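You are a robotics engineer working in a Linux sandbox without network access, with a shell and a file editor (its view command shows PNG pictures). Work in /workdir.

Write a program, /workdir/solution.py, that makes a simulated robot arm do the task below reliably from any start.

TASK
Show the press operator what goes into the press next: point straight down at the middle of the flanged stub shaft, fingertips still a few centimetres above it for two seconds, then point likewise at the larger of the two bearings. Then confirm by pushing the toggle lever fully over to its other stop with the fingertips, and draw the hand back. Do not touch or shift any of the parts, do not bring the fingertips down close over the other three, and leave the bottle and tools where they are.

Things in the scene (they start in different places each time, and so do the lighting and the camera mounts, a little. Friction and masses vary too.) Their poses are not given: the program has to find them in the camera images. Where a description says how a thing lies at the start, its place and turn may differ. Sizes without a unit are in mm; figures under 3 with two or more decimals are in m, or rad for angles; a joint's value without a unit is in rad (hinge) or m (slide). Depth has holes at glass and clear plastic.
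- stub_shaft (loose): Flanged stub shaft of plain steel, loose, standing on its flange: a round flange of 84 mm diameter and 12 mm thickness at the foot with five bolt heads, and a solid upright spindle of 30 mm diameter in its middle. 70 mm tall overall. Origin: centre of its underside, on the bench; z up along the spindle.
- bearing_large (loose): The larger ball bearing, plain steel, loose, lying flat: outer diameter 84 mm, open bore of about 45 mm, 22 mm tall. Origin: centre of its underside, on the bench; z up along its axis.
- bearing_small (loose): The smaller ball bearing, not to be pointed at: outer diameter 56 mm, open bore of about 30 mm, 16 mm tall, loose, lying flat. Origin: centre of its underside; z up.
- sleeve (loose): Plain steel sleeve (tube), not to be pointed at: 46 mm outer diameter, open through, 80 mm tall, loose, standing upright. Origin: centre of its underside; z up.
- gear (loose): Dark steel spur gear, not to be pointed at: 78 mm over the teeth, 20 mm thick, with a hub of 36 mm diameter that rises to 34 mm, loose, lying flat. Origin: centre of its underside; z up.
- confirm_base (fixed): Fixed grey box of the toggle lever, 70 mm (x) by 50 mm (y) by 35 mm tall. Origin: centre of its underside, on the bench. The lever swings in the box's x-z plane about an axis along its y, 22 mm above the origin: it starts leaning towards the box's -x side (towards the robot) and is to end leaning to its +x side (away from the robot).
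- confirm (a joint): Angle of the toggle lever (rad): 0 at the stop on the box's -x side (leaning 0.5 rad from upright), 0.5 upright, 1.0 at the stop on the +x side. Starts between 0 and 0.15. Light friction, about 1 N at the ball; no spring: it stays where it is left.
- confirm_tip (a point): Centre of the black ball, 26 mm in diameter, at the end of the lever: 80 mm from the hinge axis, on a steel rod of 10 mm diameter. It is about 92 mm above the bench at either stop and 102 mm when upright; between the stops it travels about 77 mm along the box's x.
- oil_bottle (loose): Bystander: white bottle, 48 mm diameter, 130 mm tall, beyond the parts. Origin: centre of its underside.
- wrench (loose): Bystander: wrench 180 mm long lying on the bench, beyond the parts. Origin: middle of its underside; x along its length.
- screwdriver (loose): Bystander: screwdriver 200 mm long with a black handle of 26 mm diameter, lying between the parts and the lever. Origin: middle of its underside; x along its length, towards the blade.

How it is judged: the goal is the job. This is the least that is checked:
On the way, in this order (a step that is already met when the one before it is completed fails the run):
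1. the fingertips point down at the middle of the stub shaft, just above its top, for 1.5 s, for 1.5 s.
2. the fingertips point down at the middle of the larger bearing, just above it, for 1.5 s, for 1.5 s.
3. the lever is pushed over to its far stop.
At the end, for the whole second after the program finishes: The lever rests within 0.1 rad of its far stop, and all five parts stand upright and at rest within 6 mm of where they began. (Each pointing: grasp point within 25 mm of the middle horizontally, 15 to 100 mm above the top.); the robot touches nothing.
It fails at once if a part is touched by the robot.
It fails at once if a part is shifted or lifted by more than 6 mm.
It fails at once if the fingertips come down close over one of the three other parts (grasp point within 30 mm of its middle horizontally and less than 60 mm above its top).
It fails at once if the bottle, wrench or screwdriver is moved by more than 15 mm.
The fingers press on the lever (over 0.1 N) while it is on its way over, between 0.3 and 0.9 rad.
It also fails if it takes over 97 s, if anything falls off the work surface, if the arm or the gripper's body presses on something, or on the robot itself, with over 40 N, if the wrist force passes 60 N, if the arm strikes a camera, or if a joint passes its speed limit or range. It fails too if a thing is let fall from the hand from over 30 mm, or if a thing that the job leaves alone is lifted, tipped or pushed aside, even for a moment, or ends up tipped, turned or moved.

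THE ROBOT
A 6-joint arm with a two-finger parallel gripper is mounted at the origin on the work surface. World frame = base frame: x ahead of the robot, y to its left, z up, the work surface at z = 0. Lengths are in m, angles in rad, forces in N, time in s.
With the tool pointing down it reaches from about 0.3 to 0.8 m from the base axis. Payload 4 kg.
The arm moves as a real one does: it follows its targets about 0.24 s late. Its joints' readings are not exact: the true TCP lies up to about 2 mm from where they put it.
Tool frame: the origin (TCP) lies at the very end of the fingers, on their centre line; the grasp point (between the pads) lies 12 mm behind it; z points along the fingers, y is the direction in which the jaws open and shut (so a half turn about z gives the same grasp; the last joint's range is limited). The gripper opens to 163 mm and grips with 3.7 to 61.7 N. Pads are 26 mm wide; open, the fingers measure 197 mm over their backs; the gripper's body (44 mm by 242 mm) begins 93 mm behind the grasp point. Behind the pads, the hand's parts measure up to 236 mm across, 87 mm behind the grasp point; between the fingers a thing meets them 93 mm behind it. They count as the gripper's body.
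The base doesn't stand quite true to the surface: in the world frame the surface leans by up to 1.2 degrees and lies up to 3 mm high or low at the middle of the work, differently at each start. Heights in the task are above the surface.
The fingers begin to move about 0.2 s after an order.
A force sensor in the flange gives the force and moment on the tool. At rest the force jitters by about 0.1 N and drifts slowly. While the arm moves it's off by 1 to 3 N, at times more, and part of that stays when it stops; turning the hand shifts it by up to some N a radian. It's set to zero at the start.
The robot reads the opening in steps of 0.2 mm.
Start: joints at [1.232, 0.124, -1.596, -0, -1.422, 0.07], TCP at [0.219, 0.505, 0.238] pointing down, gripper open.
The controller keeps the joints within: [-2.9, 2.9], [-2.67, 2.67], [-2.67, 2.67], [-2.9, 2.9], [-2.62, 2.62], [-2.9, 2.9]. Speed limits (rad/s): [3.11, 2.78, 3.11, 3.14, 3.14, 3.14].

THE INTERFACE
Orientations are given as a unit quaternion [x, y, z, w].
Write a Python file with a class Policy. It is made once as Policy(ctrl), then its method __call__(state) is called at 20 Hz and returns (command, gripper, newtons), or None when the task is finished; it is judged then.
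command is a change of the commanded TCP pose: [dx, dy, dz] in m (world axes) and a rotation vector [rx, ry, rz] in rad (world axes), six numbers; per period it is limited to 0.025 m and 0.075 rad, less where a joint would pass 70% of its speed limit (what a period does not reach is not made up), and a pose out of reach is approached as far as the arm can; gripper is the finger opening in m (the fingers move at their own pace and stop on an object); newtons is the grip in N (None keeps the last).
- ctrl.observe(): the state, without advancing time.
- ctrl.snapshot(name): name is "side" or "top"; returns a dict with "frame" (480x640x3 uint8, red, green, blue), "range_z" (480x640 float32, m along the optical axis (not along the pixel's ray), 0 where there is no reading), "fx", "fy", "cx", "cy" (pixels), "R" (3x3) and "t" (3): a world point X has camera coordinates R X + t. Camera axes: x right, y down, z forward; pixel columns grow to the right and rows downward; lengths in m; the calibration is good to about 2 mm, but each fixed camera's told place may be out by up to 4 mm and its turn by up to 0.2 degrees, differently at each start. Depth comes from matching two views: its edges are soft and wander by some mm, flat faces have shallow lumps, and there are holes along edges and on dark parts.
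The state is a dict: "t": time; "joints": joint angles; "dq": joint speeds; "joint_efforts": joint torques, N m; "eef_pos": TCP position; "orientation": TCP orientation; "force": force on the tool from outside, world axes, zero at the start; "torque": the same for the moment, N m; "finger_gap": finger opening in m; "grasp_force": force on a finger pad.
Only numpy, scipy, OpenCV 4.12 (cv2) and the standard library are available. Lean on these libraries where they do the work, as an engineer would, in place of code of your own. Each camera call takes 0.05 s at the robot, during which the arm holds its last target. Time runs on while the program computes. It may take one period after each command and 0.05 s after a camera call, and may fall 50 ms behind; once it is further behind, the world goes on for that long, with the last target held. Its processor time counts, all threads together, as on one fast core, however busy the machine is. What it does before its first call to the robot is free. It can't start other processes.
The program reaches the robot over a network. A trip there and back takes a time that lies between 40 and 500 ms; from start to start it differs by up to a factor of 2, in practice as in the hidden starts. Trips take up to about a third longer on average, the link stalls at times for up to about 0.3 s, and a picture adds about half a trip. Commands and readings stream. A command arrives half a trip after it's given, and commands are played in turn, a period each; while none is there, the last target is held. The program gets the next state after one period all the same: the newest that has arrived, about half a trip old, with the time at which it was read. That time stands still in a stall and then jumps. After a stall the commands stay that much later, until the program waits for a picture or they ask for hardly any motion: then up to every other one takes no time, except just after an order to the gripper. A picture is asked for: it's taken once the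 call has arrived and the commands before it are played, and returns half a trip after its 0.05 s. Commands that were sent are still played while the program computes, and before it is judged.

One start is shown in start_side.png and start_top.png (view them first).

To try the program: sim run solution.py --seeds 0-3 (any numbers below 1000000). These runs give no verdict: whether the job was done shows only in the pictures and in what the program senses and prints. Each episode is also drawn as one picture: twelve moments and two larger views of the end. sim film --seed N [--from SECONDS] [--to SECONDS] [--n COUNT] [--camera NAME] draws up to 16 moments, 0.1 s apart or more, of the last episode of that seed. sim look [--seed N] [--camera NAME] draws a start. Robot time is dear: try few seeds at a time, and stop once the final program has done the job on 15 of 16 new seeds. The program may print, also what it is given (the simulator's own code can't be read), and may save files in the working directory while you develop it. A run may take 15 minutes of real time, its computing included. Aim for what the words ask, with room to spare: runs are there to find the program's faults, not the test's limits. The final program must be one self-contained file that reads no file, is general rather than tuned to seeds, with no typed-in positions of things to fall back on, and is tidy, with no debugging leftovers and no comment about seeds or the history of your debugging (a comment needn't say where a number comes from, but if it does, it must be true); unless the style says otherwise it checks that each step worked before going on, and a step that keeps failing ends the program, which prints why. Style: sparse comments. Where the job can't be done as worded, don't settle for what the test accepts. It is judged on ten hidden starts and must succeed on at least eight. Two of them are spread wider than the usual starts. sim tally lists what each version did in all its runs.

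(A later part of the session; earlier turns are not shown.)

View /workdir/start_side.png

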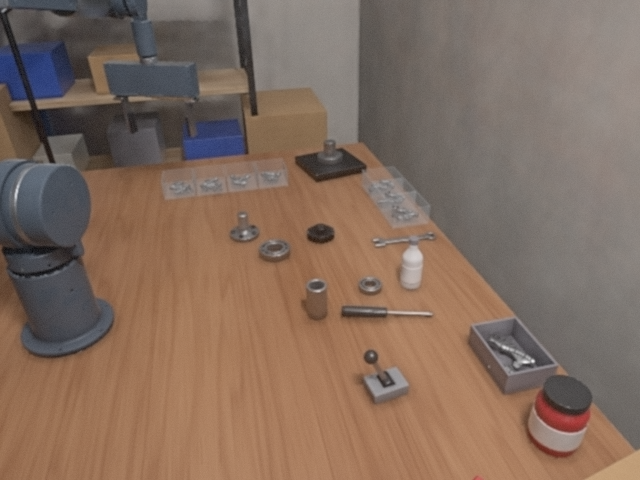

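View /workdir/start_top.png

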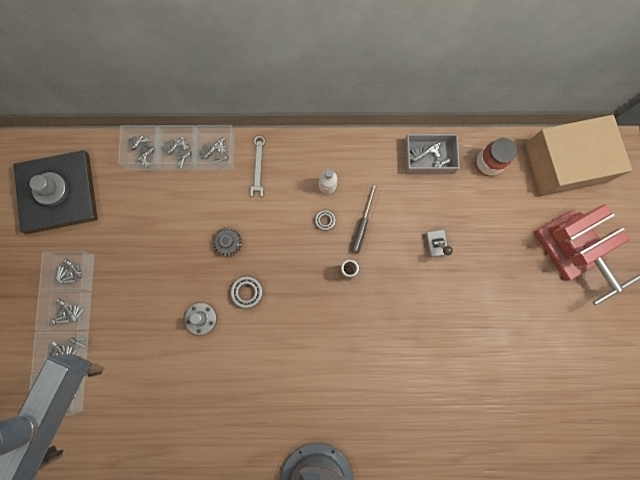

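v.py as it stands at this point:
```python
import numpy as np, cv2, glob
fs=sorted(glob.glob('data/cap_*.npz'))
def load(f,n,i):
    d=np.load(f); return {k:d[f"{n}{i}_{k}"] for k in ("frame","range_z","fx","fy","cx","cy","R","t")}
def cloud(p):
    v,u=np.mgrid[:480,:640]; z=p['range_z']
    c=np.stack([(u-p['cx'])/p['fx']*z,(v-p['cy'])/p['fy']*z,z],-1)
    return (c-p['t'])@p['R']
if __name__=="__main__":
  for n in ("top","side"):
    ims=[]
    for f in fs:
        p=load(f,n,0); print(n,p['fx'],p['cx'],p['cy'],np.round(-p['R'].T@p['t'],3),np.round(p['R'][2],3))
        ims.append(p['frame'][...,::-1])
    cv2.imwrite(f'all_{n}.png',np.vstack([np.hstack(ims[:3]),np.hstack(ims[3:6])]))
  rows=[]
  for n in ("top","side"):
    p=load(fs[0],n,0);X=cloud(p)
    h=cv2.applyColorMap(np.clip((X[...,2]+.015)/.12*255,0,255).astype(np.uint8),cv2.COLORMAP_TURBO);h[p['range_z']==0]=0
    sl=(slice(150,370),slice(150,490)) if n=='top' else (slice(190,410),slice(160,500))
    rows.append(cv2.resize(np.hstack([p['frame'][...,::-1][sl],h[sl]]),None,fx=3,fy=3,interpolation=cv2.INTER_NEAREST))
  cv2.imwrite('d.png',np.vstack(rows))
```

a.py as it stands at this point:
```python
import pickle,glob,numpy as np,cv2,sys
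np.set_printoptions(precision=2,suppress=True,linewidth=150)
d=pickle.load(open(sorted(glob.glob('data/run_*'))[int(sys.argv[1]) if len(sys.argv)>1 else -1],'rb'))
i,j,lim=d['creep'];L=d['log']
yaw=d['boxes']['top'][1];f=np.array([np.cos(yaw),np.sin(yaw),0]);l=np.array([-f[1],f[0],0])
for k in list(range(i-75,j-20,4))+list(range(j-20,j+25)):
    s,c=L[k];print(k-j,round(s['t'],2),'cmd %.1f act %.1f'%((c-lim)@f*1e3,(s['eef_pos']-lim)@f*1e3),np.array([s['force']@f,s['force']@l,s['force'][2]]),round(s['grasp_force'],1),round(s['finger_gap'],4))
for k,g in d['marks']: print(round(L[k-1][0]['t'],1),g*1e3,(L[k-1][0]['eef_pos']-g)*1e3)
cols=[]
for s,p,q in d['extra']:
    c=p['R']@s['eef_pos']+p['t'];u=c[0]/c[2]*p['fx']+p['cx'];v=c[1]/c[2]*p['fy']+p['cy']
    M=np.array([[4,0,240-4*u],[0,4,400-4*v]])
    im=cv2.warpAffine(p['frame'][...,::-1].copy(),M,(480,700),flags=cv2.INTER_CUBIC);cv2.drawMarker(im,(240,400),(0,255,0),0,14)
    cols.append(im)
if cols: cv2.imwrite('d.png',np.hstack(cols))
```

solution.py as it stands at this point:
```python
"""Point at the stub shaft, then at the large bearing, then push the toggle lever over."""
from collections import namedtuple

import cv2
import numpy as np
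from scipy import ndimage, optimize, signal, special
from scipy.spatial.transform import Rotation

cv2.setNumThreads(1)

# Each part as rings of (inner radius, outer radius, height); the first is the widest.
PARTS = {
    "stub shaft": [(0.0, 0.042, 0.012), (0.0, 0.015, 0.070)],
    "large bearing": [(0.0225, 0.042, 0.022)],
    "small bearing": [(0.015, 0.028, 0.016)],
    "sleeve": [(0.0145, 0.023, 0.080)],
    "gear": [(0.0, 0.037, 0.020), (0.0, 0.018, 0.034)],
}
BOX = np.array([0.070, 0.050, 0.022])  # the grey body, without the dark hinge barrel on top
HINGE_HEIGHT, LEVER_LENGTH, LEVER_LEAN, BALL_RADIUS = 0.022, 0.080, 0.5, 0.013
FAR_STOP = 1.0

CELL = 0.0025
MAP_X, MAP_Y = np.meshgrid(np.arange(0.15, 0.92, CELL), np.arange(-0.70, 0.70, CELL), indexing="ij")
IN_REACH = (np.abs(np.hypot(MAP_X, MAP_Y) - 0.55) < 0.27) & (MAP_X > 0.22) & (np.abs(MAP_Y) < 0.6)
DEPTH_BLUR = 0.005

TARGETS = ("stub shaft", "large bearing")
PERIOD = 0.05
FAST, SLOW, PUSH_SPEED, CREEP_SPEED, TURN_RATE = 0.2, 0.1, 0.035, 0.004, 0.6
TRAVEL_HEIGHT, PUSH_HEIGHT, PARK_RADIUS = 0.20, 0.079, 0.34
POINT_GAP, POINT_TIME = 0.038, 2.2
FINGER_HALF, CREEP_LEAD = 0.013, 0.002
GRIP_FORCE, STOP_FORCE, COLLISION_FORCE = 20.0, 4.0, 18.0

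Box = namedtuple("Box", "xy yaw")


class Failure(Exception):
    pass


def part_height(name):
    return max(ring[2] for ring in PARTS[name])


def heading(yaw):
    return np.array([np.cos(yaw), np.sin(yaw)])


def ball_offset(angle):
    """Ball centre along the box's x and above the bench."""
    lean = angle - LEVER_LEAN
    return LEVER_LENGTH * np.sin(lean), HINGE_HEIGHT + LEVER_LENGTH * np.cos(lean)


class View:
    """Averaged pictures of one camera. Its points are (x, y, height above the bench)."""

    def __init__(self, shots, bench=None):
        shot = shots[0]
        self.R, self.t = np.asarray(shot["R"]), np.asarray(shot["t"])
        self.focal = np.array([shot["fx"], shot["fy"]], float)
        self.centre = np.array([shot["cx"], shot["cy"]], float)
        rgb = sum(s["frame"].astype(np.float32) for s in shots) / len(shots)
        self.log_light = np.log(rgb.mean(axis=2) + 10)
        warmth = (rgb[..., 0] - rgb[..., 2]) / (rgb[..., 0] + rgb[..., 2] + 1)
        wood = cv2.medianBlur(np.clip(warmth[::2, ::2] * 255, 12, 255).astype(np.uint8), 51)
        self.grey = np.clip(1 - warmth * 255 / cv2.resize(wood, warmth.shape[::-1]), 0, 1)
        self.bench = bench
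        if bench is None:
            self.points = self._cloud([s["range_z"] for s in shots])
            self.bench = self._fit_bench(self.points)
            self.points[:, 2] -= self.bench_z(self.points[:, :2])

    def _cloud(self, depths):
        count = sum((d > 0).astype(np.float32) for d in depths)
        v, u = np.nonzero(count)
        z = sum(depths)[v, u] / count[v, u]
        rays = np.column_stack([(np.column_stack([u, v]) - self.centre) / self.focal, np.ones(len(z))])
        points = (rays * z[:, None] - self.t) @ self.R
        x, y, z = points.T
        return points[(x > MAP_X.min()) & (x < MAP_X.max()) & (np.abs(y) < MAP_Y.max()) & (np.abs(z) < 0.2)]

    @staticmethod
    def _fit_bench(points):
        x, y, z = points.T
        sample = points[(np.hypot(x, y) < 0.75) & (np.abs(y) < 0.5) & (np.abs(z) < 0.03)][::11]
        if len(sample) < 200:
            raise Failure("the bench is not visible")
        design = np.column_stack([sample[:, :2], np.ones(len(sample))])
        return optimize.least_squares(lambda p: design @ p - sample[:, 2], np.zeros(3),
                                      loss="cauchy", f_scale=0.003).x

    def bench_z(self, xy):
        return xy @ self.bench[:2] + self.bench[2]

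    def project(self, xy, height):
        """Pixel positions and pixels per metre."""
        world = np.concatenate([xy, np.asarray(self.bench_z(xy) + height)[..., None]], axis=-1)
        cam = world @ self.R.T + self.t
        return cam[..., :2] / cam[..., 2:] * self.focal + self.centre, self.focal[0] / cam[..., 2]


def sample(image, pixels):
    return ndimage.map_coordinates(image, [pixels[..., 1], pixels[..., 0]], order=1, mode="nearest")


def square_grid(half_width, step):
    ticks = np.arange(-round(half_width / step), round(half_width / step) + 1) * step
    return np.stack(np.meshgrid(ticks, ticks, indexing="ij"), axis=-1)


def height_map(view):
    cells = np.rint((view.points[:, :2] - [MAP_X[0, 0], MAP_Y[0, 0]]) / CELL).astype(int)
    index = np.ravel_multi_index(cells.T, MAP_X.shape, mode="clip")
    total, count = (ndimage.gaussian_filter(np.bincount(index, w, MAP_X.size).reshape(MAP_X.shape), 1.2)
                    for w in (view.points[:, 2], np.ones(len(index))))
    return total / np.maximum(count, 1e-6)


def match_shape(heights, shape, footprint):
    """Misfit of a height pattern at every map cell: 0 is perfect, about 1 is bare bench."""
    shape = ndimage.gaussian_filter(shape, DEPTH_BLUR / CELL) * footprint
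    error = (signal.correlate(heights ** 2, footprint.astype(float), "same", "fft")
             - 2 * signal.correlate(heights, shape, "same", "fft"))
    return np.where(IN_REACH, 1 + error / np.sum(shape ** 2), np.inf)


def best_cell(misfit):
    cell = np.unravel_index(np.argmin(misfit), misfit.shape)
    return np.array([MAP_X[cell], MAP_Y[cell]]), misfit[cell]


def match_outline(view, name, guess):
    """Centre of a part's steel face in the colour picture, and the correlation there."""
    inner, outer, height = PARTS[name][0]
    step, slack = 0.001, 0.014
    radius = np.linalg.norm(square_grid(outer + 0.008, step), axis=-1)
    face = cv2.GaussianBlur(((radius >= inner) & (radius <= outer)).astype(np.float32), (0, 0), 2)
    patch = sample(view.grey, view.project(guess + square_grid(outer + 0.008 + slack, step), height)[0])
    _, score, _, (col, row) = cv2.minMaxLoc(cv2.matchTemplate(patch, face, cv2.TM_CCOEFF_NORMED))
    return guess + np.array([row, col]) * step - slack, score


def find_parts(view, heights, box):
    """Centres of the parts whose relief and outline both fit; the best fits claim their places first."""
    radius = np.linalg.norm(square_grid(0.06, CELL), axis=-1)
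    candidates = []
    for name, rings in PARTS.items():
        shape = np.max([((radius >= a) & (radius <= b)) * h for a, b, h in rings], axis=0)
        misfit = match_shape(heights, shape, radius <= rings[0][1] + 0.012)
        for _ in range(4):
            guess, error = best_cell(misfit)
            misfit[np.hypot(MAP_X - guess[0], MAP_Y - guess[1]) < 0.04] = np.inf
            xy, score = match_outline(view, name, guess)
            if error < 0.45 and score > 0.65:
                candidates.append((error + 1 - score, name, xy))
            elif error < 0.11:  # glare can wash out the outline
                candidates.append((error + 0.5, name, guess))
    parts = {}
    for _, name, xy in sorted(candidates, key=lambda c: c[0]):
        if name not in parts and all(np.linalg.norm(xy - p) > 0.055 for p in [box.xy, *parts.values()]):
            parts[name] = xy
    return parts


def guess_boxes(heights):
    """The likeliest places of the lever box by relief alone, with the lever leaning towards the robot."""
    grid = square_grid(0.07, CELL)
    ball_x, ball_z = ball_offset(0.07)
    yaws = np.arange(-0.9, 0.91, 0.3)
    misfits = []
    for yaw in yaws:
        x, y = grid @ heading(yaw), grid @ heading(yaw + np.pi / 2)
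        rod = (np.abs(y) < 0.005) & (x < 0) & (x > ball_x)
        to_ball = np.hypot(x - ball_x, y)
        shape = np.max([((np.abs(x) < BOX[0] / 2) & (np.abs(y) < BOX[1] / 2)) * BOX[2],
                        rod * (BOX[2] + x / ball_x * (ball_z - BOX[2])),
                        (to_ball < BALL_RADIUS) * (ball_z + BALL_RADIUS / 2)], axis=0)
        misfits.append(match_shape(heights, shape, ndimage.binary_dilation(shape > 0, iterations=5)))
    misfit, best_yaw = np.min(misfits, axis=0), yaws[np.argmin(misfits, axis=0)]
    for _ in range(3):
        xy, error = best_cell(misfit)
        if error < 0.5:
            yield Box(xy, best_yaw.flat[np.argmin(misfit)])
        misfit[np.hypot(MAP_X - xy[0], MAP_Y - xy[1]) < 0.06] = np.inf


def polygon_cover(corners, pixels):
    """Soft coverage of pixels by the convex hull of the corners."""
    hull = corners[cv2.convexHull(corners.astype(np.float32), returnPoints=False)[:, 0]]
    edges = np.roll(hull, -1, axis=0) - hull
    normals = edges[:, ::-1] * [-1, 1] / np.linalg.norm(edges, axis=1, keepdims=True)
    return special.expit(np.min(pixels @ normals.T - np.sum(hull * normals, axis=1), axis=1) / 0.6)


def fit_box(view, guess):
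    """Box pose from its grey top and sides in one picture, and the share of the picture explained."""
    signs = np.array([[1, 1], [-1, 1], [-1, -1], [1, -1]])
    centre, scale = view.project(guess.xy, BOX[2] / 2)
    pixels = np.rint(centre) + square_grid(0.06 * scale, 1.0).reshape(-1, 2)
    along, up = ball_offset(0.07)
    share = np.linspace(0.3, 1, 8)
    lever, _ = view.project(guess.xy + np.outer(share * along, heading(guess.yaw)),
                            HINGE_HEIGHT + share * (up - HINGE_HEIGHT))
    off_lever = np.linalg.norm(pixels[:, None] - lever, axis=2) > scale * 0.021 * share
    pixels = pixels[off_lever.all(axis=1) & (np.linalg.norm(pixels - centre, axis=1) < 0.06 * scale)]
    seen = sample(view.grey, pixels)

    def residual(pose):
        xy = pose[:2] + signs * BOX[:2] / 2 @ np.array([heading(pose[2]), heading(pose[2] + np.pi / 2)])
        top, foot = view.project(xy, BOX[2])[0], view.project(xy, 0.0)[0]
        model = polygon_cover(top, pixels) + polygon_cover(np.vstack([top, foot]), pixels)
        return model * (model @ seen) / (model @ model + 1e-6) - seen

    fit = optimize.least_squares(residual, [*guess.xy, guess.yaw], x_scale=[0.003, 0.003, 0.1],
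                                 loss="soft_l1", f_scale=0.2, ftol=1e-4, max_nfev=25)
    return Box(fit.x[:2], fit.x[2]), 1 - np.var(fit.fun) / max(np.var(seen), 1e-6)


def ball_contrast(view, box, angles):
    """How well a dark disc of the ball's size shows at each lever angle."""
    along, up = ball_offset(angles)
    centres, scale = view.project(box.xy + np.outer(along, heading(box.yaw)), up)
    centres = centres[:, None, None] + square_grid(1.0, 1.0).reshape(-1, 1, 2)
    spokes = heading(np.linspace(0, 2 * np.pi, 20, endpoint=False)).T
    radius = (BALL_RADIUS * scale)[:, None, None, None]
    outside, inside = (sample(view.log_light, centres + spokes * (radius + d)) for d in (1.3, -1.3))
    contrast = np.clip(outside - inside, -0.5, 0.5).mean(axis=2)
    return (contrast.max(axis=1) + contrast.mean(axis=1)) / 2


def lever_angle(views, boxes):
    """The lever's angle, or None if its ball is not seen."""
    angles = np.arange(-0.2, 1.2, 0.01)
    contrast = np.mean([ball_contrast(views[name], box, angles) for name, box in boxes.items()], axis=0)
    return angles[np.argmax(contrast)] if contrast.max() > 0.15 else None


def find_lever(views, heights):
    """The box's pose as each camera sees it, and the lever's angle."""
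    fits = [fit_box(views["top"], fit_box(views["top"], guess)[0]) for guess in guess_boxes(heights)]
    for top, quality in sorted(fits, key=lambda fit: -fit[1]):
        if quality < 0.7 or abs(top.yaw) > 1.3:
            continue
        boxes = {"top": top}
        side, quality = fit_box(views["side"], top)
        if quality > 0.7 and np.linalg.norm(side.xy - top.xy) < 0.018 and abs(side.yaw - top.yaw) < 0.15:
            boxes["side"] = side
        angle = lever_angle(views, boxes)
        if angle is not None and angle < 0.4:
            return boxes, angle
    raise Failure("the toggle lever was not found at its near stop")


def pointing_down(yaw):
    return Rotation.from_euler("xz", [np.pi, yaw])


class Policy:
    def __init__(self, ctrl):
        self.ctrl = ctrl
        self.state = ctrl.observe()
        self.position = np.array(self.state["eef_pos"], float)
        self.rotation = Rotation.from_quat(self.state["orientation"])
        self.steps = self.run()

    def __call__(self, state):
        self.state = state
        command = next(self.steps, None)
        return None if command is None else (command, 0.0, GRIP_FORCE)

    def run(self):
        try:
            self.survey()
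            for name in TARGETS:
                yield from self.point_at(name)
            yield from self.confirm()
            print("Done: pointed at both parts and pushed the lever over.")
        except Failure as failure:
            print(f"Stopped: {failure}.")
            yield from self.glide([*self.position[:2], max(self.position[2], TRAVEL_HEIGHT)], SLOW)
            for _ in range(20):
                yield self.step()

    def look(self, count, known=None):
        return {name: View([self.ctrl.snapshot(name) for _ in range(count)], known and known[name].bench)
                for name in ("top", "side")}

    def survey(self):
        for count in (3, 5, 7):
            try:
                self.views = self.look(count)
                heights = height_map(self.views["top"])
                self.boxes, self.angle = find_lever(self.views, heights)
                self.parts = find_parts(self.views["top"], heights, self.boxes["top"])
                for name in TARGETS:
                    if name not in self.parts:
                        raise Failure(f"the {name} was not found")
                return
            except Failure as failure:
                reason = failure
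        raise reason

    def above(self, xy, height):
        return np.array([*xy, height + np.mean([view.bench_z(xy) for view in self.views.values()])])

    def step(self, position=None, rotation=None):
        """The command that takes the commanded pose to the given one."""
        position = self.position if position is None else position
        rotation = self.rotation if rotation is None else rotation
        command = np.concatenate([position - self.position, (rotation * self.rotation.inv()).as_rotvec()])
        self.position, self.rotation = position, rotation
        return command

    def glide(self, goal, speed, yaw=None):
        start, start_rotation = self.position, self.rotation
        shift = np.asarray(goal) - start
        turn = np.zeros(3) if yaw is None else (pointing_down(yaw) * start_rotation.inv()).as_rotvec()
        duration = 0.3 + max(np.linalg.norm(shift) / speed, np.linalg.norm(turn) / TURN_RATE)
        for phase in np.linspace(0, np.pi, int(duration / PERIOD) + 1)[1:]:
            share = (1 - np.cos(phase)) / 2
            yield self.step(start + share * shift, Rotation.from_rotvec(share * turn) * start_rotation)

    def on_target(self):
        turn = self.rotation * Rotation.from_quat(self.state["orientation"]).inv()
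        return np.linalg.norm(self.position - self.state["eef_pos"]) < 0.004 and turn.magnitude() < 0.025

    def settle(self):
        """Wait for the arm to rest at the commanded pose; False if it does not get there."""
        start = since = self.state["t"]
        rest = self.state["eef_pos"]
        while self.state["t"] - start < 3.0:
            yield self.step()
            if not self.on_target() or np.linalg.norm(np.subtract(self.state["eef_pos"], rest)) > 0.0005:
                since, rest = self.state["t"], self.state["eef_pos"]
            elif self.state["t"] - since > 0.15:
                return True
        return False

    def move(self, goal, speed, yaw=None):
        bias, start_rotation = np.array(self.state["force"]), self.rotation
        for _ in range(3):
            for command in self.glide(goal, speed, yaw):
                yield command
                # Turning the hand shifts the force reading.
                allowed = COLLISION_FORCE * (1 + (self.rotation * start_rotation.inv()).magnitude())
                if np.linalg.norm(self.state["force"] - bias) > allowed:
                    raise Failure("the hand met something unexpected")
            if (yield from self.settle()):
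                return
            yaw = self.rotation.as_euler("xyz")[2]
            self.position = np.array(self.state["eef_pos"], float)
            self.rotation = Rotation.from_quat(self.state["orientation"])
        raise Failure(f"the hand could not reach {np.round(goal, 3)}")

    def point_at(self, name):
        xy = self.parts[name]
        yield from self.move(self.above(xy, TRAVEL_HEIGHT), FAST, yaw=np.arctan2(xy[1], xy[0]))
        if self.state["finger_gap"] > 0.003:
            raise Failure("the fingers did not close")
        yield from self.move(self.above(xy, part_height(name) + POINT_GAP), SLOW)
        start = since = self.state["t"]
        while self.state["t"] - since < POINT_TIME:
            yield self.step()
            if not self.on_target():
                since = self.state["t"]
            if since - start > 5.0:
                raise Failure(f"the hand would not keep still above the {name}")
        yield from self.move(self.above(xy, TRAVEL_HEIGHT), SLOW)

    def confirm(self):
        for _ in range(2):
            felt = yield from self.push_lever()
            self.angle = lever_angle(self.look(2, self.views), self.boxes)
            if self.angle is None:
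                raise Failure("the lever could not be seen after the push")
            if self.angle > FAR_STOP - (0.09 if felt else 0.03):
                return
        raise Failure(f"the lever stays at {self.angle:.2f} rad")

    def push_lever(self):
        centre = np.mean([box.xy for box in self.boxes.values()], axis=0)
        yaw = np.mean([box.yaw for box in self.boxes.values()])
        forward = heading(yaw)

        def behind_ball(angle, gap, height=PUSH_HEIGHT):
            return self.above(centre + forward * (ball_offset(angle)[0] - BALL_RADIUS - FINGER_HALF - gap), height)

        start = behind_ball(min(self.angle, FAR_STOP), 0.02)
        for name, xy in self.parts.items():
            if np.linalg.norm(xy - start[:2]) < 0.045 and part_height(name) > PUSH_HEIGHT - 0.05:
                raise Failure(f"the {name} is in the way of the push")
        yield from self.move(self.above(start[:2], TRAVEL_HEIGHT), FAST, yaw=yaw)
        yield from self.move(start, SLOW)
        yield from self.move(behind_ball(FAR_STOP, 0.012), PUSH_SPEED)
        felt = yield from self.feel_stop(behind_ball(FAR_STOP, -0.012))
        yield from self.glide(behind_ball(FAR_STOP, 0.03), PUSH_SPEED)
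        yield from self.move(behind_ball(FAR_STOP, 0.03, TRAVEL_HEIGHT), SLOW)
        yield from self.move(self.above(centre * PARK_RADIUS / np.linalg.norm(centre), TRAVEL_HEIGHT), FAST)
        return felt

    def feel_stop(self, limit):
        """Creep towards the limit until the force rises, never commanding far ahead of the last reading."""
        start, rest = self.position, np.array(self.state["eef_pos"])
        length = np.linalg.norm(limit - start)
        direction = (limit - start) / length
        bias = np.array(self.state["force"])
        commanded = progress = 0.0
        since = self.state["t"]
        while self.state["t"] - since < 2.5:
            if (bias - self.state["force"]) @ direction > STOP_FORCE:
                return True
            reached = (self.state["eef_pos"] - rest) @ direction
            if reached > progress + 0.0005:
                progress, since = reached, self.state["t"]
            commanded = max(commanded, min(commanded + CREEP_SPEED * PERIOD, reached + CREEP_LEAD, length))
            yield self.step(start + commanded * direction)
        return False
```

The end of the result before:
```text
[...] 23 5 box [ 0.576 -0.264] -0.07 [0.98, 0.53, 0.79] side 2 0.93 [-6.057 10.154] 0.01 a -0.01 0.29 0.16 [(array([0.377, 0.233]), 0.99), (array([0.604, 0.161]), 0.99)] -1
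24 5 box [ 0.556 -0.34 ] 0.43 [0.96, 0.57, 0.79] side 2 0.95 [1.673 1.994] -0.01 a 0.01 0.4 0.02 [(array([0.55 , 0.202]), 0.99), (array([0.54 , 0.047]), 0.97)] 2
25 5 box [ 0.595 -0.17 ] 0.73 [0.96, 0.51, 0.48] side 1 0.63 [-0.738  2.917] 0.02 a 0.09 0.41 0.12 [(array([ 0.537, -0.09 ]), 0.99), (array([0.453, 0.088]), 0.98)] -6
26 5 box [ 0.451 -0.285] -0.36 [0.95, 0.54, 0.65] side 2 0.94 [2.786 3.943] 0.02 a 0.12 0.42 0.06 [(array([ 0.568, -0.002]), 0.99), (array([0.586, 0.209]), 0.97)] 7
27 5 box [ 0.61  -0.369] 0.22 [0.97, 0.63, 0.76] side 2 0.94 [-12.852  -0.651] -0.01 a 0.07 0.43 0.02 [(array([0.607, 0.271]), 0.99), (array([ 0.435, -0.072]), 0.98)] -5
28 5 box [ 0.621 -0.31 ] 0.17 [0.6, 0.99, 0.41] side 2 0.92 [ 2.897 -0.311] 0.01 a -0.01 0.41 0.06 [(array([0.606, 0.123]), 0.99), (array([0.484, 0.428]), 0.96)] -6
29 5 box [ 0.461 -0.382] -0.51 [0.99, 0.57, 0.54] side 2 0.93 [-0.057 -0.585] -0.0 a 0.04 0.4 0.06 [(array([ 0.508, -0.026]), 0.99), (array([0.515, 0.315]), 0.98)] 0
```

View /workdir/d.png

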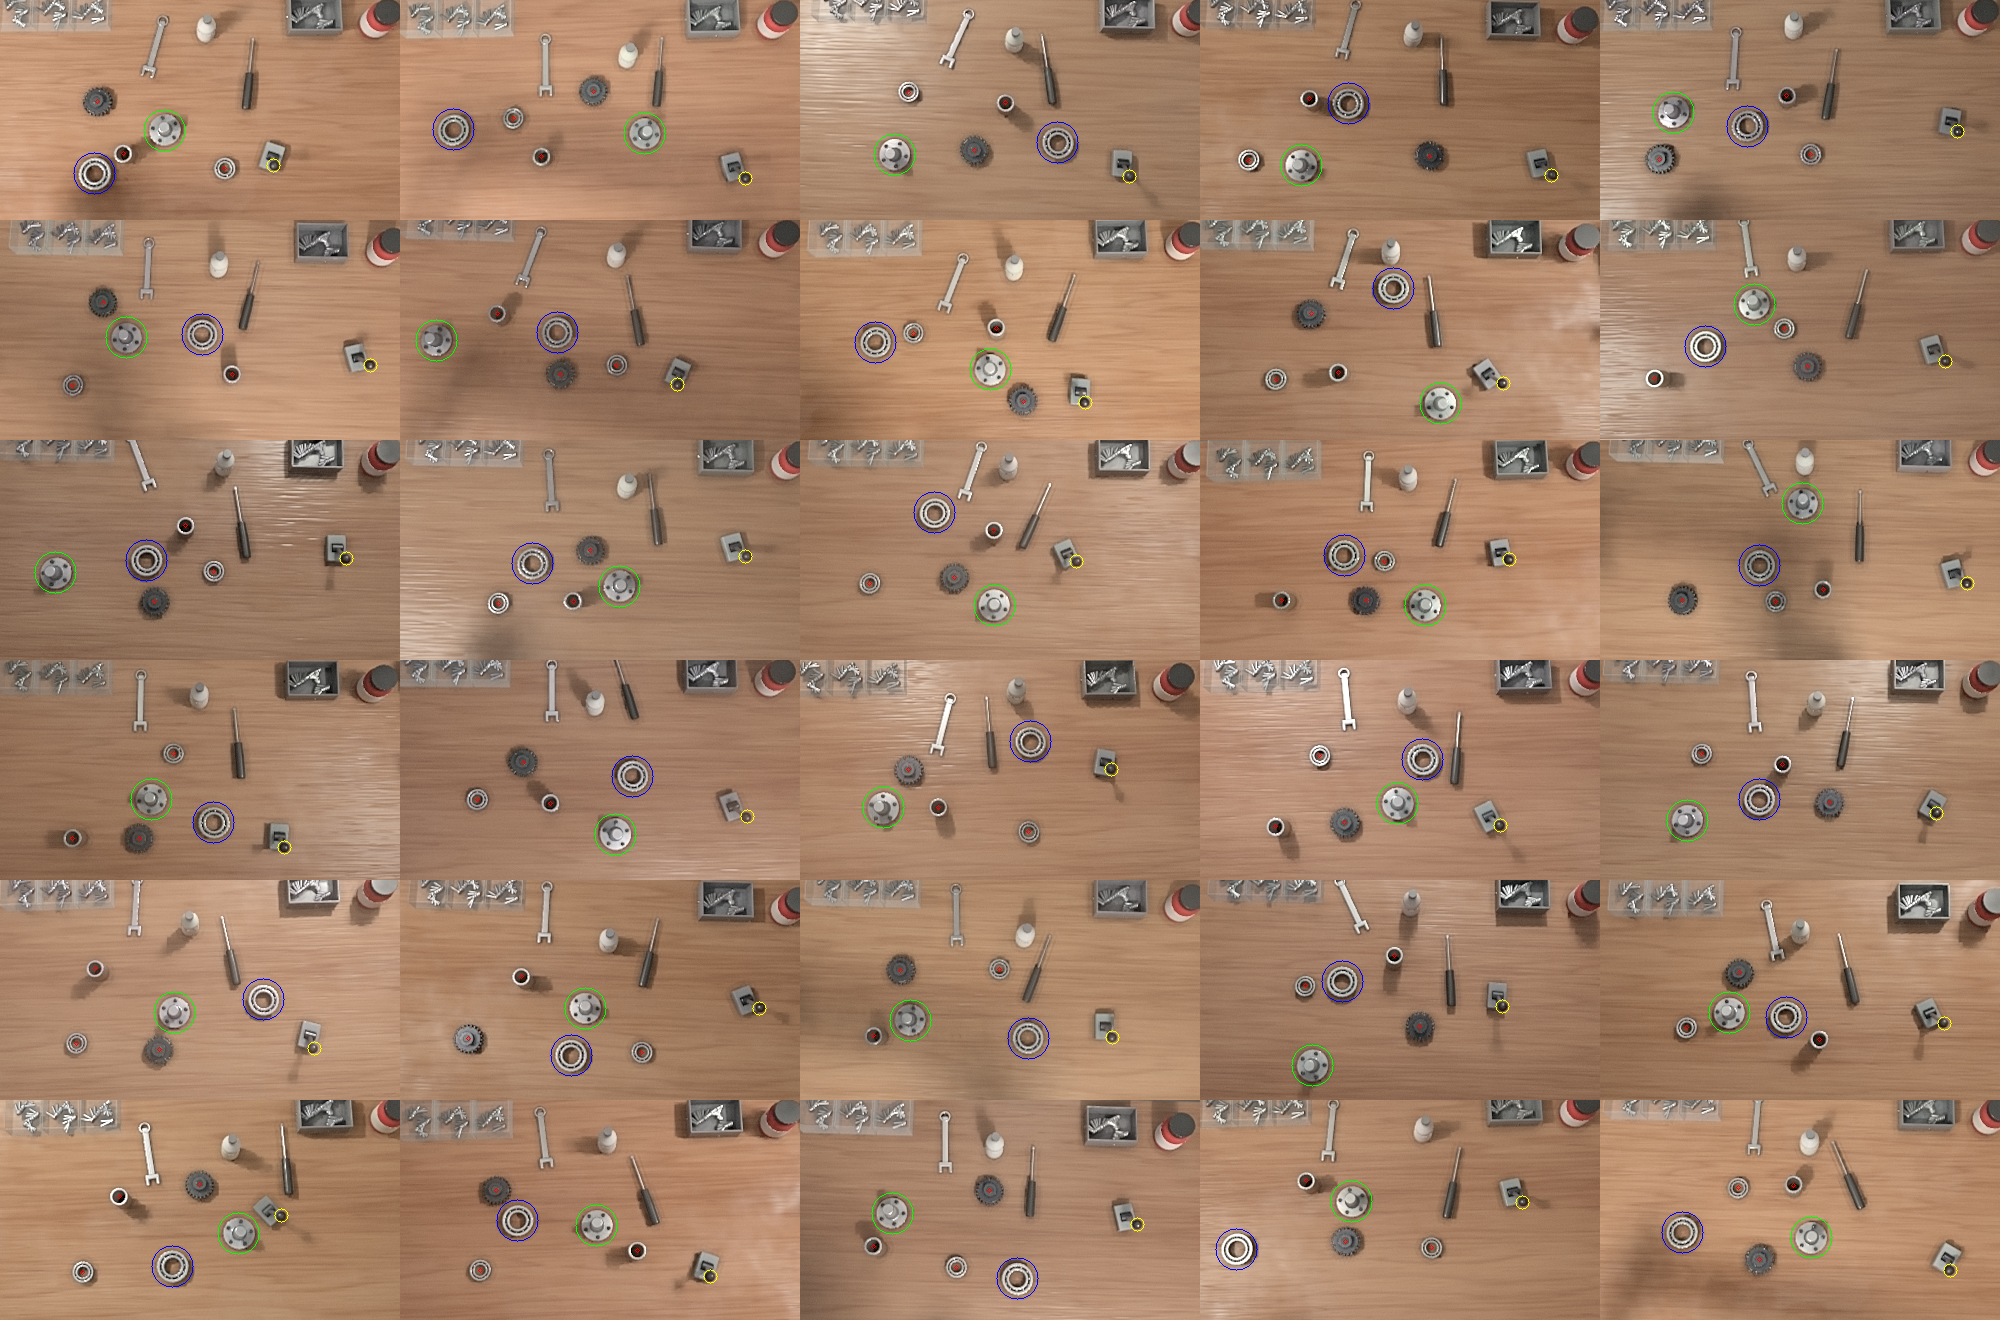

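```bash
cd /workdir; python3 - <<'E'
s=open('solution.py').read()
def rep(a,b):
    global s
    assert s.count(a)==1,a
    s=s.replace(a,b)
rep("np.arange(-0.9, 0.91, 0.3)","np.linspace(-1.2, 1.2, 9)")
rep('''    for _ in range(3):
        xy, error = best_cell(misfit)''','''    for _ in range(5):
        xy, error = best_cell(misfit)''')
rep("if quality < 0.7 or abs(top.yaw) > 1.3:","if quality < 0.75 or abs(top.yaw) > 1.5:")
rep('''        start = behind_ball(min(self.angle, FAR_STOP), 0.02)
        for name, xy in self.parts.items():
            if np.linalg.norm(xy - start[:2]) < 0.045 and part_height(name) > PUSH_HEIGHT - 0.05:
                raise Failure(f"the {name} is in the way of the push")
''','''        tall = [xy for name, xy in self.parts.items() if part_height(name) > PUSH_HEIGHT - 0.05]
        for gap in (0.020, 0.014, 0.008):
            start = behind_ball(min(self.angle, FAR_STOP), gap)
            if all(np.linalg.norm(xy - start[:2]) > 0.042 for xy in tall):
                break
        else:
            raise Failure("a part stands in the way of the push")
''')
rep('''            self.angle = lever_angle(self.look(2, self.views), self.boxes)
''','''            self.views = self.look(2, self.views)
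            self.angle = lever_angle(self.views, self.boxes)
''')
rep('''                raise Failure("the lever could not be seen after the push")
''','''                raise Failure("the lever could not be seen after the push")
            print(f"Lever seen at {self.angle:.2f} rad, stop {'felt' if felt else 'not felt'}.")
''')
rep('''    def push_lever(self):
''','''    def check_parts(self):
        matches = {name: match_outline(self.views["top"], name, xy) for name, xy in self.parts.items()}
        shifts = [np.linalg.norm(xy - self.parts[name]) for name, (xy, score) in matches.items() if score > 0.85]
        largest = max(shifts, default=0.0)
        if largest > 0.006:
            raise Failure(f"a part has shifted by {largest * 1000:.0f} mm")
        print(f"{len(shifts)} parts seen again, largest shift {largest * 1000:.0f} mm.")

    def push_lever(self):
        """Push the ball over with the side of the closed fingers and draw back; True if the stop was felt."""
''')
rep('''            print("Done: pointed at both parts and pushed the lever over.")''','''            self.check_parts()
            print("Done.")''')
rep('''keep still above the {name}")
''','''keep still above the {name}")
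        print(f"Pointed at the {name} at {np.round(xy, 3)} for {self.state['t'] - since:.1f} s.")
''')
rep('''            if not self.on_target():
                since = self.state["t"]
            if since''','''            if not self.on_target():
                since = self.state["t"]
            if since''')
rep("FAR_STOP = 1.0\n","TYPICAL_START, FAR_STOP = 0.07, 1.0\n")
s=s.replace("ball_offset(0.07)","ball_offset(TYPICAL_START)")
rep('''def polygon_cover''','''def polygon_cover''')
open('solution.py','w').write(s)
E
OMP_NUM_THREADS=1 python3 t4.py | cut -c1-150 | awk '{print}' | head -40; python3 mkdev.py 1; sim run dev.py --seeds 28-30
```

```text
0 5 box [ 0.477 -0.203] -0.34 [0.98, 0.65, 0.56, 0.77, 0.15] side 2 0.94 [-4.125 -1.824] -0.02 a 0.15 0.35 0.06 [(array([0.551, 0.078]), 0.99), (array
1 5 box [ 0.442 -0.353] 0.23 [0.98, 0.66, 0.57, 0.74, -0.01] side 2 0.96 [ 3.756 -7.345] 0.01 a 0.09 0.41 0.04 [(array([ 0.536, -0.123]), 0.99), (arra
2 5 box [ 0.446 -0.315] -0.06 [0.99, 0.69, 0.76, 0.61, 0.42] side 2 0.95 [0.712 4.197] 0.0 a 0.04 0.39 0.05 [(array([0.457, 0.292]), 0.99), (array([ 0
3 5 box [ 0.468 -0.391] 0.21 [0.98, 0.51, 0.75, 0.3, 0.36] side 2 0.96 [-0.18   2.616] 0.03 a 0.05 0.41 0.06 [(array([0.453, 0.245]), 0.99), (array([0
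4 5 box [ 0.557 -0.418] -0.23 [0.99, 0.71, 0.78, 0.43, 0.14] side 2 0.95 [ 1.715 -1.334] 0.04 a 0.04 0.4 0.04 [(array([0.593, 0.327]), 0.99), (array([
5 5 box [ 0.536 -0.417] 0.26 [0.73, 0.97, 0.63, 0.81, 0.9] side 2 0.94 [3.236 0.861] -0.01 a 0.15 0.43 0.05 [(array([0.584, 0.203]), 0.99), (array([ 0
6 5 box [ 0.47  -0.234] -0.4 [0.98, 0.75, 0.76, 0.48, 0.67] side 2 0.89 [-1.527  6.458] 0.01 a 0.05 0.34 0.08 [(array([0.542, 0.424]), 0.99), (array([
7 5 box [ 0.432 -0.207] -0.09 [0.98, 0.64, 0.61, 0.77, 0.58] side 2 0.92 [4.692 1.111] -0.01 a 0.12 0.29 0.06 [(array([0.493, 0.034]), 0.99), (array([
8 5 box [ 0.485 -0.25 ] 0.62 [0.98, 0.52, 0.66, 0.89, -0.03] side 2 0.96 [-4.596 -0.932] -0.02 a 0.05 0.44 0.08 [(array([ 0.407, -0.122]), 0.99), (arr
9 5 box [ 0.54  -0.361] 0.26 [0.54, 0.97, 0.56, -0.11, 0.74] side 2 0.92 [-4.46  -0.764] 0.01 a 0.0 0.43 0.06 [(array([0.671, 0.121]), 0.99), (array([
10 5 box [ 0.594 -0.383] 0.01 [0.72, 0.96, 0.66, 0.76, 0.41] side 2 0.95 [1.583 0.164] -0.02 a 0.01 0.42 0.02 [(array([0.511, 0.372]), 0.99), (array([
11 5 box [ 0.605 -0.347] 0.26 [0.67, 0.97, 0.75, 0.41, 0.59] side 2 0.96 [4.447 2.675] 0.02 a 0.05 0.38 0.06 [(array([ 0.495, -0.041]), 0.99), (array(
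12 5 box [ 0.583 -0.172] 0.44 [0.95, 0.53, 0.49, 0.8, 0.47] side 2 0.93 [1.213 4.391] -0.0 a 0.03 0.41 0.19 [(array([0.441, 0.022]), 0.99), (array([0.
13 5 box [ 0.6   -0.269] 0.14 [0.97, 0.62, 0.78, 0.42, 0.43] side 2 0.95 [1.614 1.966] -0.02 a 0.1 0.44 0.05 [(array([ 0.462, -0.061]), 0.99), (array(
14 5 box [ 0.525 -0.406] 0.29 [0.75, 0.99, 0.72, 0.91, 0.1] side 2 0.96 [-0.613  4.423] -0.0 a 0.07 0.46 0.05 [(array([0.711, 0.003]), 0.99), (array([
15 5 box [ 0.433 -0.227] -0.04 [0.96, 0.53, 0.58, 0.76, 0.43] side 2 0.94 [-2.246 -0.491] -0.02 a 0.13 0.46 0.06 [(array([0.533, 0.115]), 0.99), (arra
16 5 box [ 0.491 -0.386] 0.36 [0.62, 0.89, 0.18, 0.75, 0.08] side 2 0.96 [0.664 8.378] -0.03 a 0.06 0.41 0.02 [(array([ 0.417, -0.068]), 0.99), (array
17 5 box [ 0.631 -0.304] -0.2 [0.97, 0.58, 0.72, 0.39, 0.32] side 2 0.93 [ -5.927 -11.116] 0.0 a 0.12 0.38 0.08 [(array([0.52 , 0.288]), 0.98), (array
18 5 box [ 0.473 -0.222] 0.44 [0.99, 0.53, 0.74, 0.44, 0.2] side 2 0.93 [0.38  4.585] 0.0 a 0.13 0.41 0.08 [(array([0.51 , 0.013]), 0.99), (array([ 0.
19 5 box [ 0.495 -0.372] -0.53 [0.98, 0.6, 0.71, 0.76, 0.41] side 2 0.96 [-1.161  7.007] -0.01 a 0.1 0.41 0.1 [(array([0.442, 0.291]), 0.99), (array([
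20 5 box [ 0.448 -0.3  ] -0.26 [0.96, 0.53, 0.46, 0.75, 0.53] side 2 0.95 [2.85  0.154] -0.01 a 0.02 0.37 0.05 [(array([0.52 , 0.061]), 0.99), (array(
21 5 box [ 0.583 -0.374] 0.38 [0.98, 0.52, 0.46, 0.72, 0.44] side 2 0.92 [ 4.933 -6.157] 0.01 a 0.08 0.42 0.07 [(array([0.551, 0.055]), 0.99), (array(
22 5 box [ 0.497 -0.286] 0.01 [0.97, 0.51, 0.57, 0.55, 0.67] side 2 0.97 [5.929 5.785] 0.02 a 0.09 0.43 0.06 [(array([0.505, 0.242]), 0.99), (array([ 
23 5 box [ 0.576 -0.264] -0.07 [0.98, 0.49, 0.55, 0.74, 0.74] side 2 0.93 [-6.057 10.154] 0.01 a -0.01 0.29 0.16 [(array([0.377, 0.233]), 0.99), (arra
24 5 box [ 0.556 -0.34 ] 0.43 [0.96, 0.57, 0.79, 0.88, -0.05] side 2 0.95 [1.673 1.994] -0.01 a 0.01 0.4 0.02 [(array([0.55 , 0.202]), 0.99), (array([
25 5 box [ 0.595 -0.17 ] 0.73 [0.96, 0.51, 0.48, 0.75, 0.3] side 1 0.63 [-0.738  2.917] 0.02 a 0.09 0.41 0.12 [(array([ 0.537, -0.09 ]), 0.99), (array
26 5 box [ 0.451 -0.285] -0.36 [0.95, 0.53, 0.73, 0.34, 0.41] side 2 0.94 [2.786 3.943] 0.02 a 0.12 0.42 0.06 [(array([ 0.568, -0.002]), 0.99), (array
27 5 box [ 0.61  -0.369] 0.22 [0.97, 0.72, 0.69, 0.76, 0.48] side 2 0.94 [-12.852  -0.651] -0.01 a 0.07 0.43 0.02 [(array([0.607, 0.271]), 0.99), (arr
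28 5 box [ 0.621 -0.31 ] 0.17 [0.55, 0.99, 0.7, 0.41, 0.76] side 2 0.92 [ 2.897 -0.311] 0.01 a -0.01 0.41 0.06 [(array([0.606, 0.123]), 0.99), (array(
29 5 box [ 0.461 -0.382] -0.51 [0.99, 0.54, 0.57, 0.54, 0.76] side 2 0.93 [-0.057 -0.585] -0.0 a 0.04 0.4 0.06 [(array([ 0.508, -0.026]), 0.99), (arra
seed 28: ran (43.91 s, 0.64 s of it while the program computed)
  peaks (forces smoothed over 0.04 s; joint_speed as a share of its limit): {'wrist_N': 9.13, 'joint_speed': 0.26}
  printed:
    t 2.025 parts 5 {'stub shaft': array([0.55 , 0.202]), 'large bearing': array([0.54 , 0.047])} angle 0.01 {'top': (array([ 0.5556, -0.3397]), 0.435), 'side': (array([ 0.5573, -0.3376]), 0.422)}
    Pointed at the stub shaft at [0.55  0.202] for 2.2 s.
    Pointed at the large bearing at [0.54  0.047] for 2.2 s.
    felt True t 34.7333 mm short of limit 13.8
    Lever seen at 0.98 rad, stop felt.
    5 parts seen again, largest shift 0 mm.
    Done.
    end angle 0.9800000000000011
seed 29: ran (45.15 s, 0.36 s of it while the program computed)
  peaks (forces smoothed over 0.04 s; joint_speed as a share of its limit): {'wrist_N': 8.92, 'joint_speed': 0.3}
  printed:
    t 2.0167 parts 5 {'stub shaft': array([ 0.537 , -0.0895]), 'large bearing': array([0.453 , 0.0875])} angle 0.09 {'top': (array([ 0.5952, -0.1695]), 0.725)}
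    Pointed at the stub shaft at [ 0.537 -0.09 ] for 2.2 s.
    Pointed at the large bearing at [0.453 0.087] for 2.2 s.
    felt True t 36.3083 mm short of limit 10.7
    Lever seen at 1.02 rad, stop felt.
    5 parts seen again, largest shift 0 mm.
    Done.
    end angle 1.0200000000000011
seed 30: ran (46.89 s, 1.06 s of it while the program computed)
  peaks (forces smoothed over 0.04 s; joint_speed as a share of its limit): {'wrist_N': 11.62, 'joint_speed': 0.24}
  printed:
    t 3.075 parts 5 {'stub shaft': array([ 0.568 , -0.0015]), 'large bearing': array([0.586, 0.209])} angle 0.12 {'top': (array([ 0.4509, -0.2848]), -0.36), 'side': (array([ 0.4536, -0.281 ]), -0.335)}
    Pointed at the stub shaft at [ 0.568 -0.002] for 2.2 s.
    Pointed at the large bearing at [0.586 0.209] for 2.2 s.
    felt True t 38.1167 mm short of limit 11.4
    Lever seen at 0.98 rad, stop felt.
    5 parts seen again, largest shift 0 mm.
    Done.
    end angle 0.9800000000000011
seed 28 drawn, picture: /workdir/pics/film_35_28.png
seed 29 drawn, picture: /workdir/pics/film_35_29.png
seed 30 drawn, picture: /workdir/pics/film_35_30.png
3 run
```

```bash
cd /workdir; cat > t5.py <<'E'
from v import *
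import solution as P
np.set_printoptions(precision=3,suppress=True,legacy='1.25',linewidth=200)
for k,f in enumerate(fs):
    V={n:P.View([load(f,n,i) for i in range(2)]) for n in ('top','side')}
    h=P.height_map(V['top'])
    b,a=P.find_lever(V,h);parts=P.find_parts(V['top'],h,b['top']);parts['BOX']=b['top'].xy
    for g in P.guess_boxes(h):
        x,q=P.fit_box(V['top'],P.fit_box(V['top'],g)[0])
        near=min(parts,key=lambda n:np.linalg.norm(parts[n]-x.xy));d=np.linalg.norm(parts[near]-x.xy)
        ang=np.arange(-.2,.4,.01);c=P.ball_contrast(V['top'],x,ang).max()
        if (q>.78 and (d>.003 or near!='BOX')) or (q<.95 and near=='BOX' and d<.01) : print(k,round(q,2),near,round(d,3),g.xy,round(g.yaw,1),x.xy,round(x.yaw,2),round(c,2))
E
OMP_NUM_THREADS=1 python3 t5.py; python3 a.py -2 | tail -12
```

View /workdir/d.png

```text
4 0.78 gear 0.002 [0.483 0.345] -0.9 [0.466 0.36 ] -0.29 0.06
5 0.81 gear 0.003 [0.69  0.252] -1.2 [0.679 0.273] -0.7 0.16
5 0.9 BOX 0.0 [ 0.533 -0.475] -1.2 [ 0.536 -0.418] -2.86 0.1
8 0.89 BOX 0.0 [ 0.47 -0.31] -1.2 [ 0.486 -0.249] -2.52 0.09
11 0.59 BOX 0.002 [ 0.588 -0.41 ] -1.2 [ 0.608 -0.347] -2.03 0.07
12 0.95 BOX 0.0 [ 0.583 -0.175] 0.6 [ 0.583 -0.172] 0.44 0.46
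12 0.8 gear 0.003 [0.533 0.117] -0.6 [0.51  0.132] -0.45 0.13
14 0.91 BOX 0.0 [ 0.515 -0.47 ] -1.2 [ 0.525 -0.406] -2.86 0.1
16 0.89 BOX 0.0 [ 0.493 -0.385] 0.6 [ 0.491 -0.386] 0.36 0.37
24 0.79 gear 0.002 [0.675 0.165] -0.6 [0.658 0.177] -0.37 0.18
24 0.88 BOX 0.0 [ 0.54 -0.4 ] -1.2 [ 0.555 -0.34 ] -2.73 0.04
24 37.49 cmd -42.0 act -30.8 [-0.04 -3.15  0.76] 0.0 0.0005
6.5 [537.   -89.5  200.24] [-0.    0.37  0.46]
8.7 [537.   -89.5  108.24] [0.11 0.08 0.43]
13.1 [537.   -89.5  200.24] [-0.02  0.1   0.17]
15.3 [453.   87.5 196.8] [ 0.22 -0.43  0.3 ]
17.8 [453.   87.5  56.8] [0.19 0.13 0.6 ]
22.7 [453.   87.5 196.8] [-0.03  0.07  0.15]
25.4 [ 536.89 -221.18  202.83] [0.03 0.43 0.55]
27.8 [ 536.89 -221.18   81.83] [0.14 0.07 0.52]
31.7 [ 595.45 -169.28   80.77] [-0.08  0.15  0.29]
39.8 [ 581.97 -181.22  202.01] [-0.06  0.11 -0.02]
42.5 [327.   -93.13 200.45] [0.21 0.03 0.28]
```

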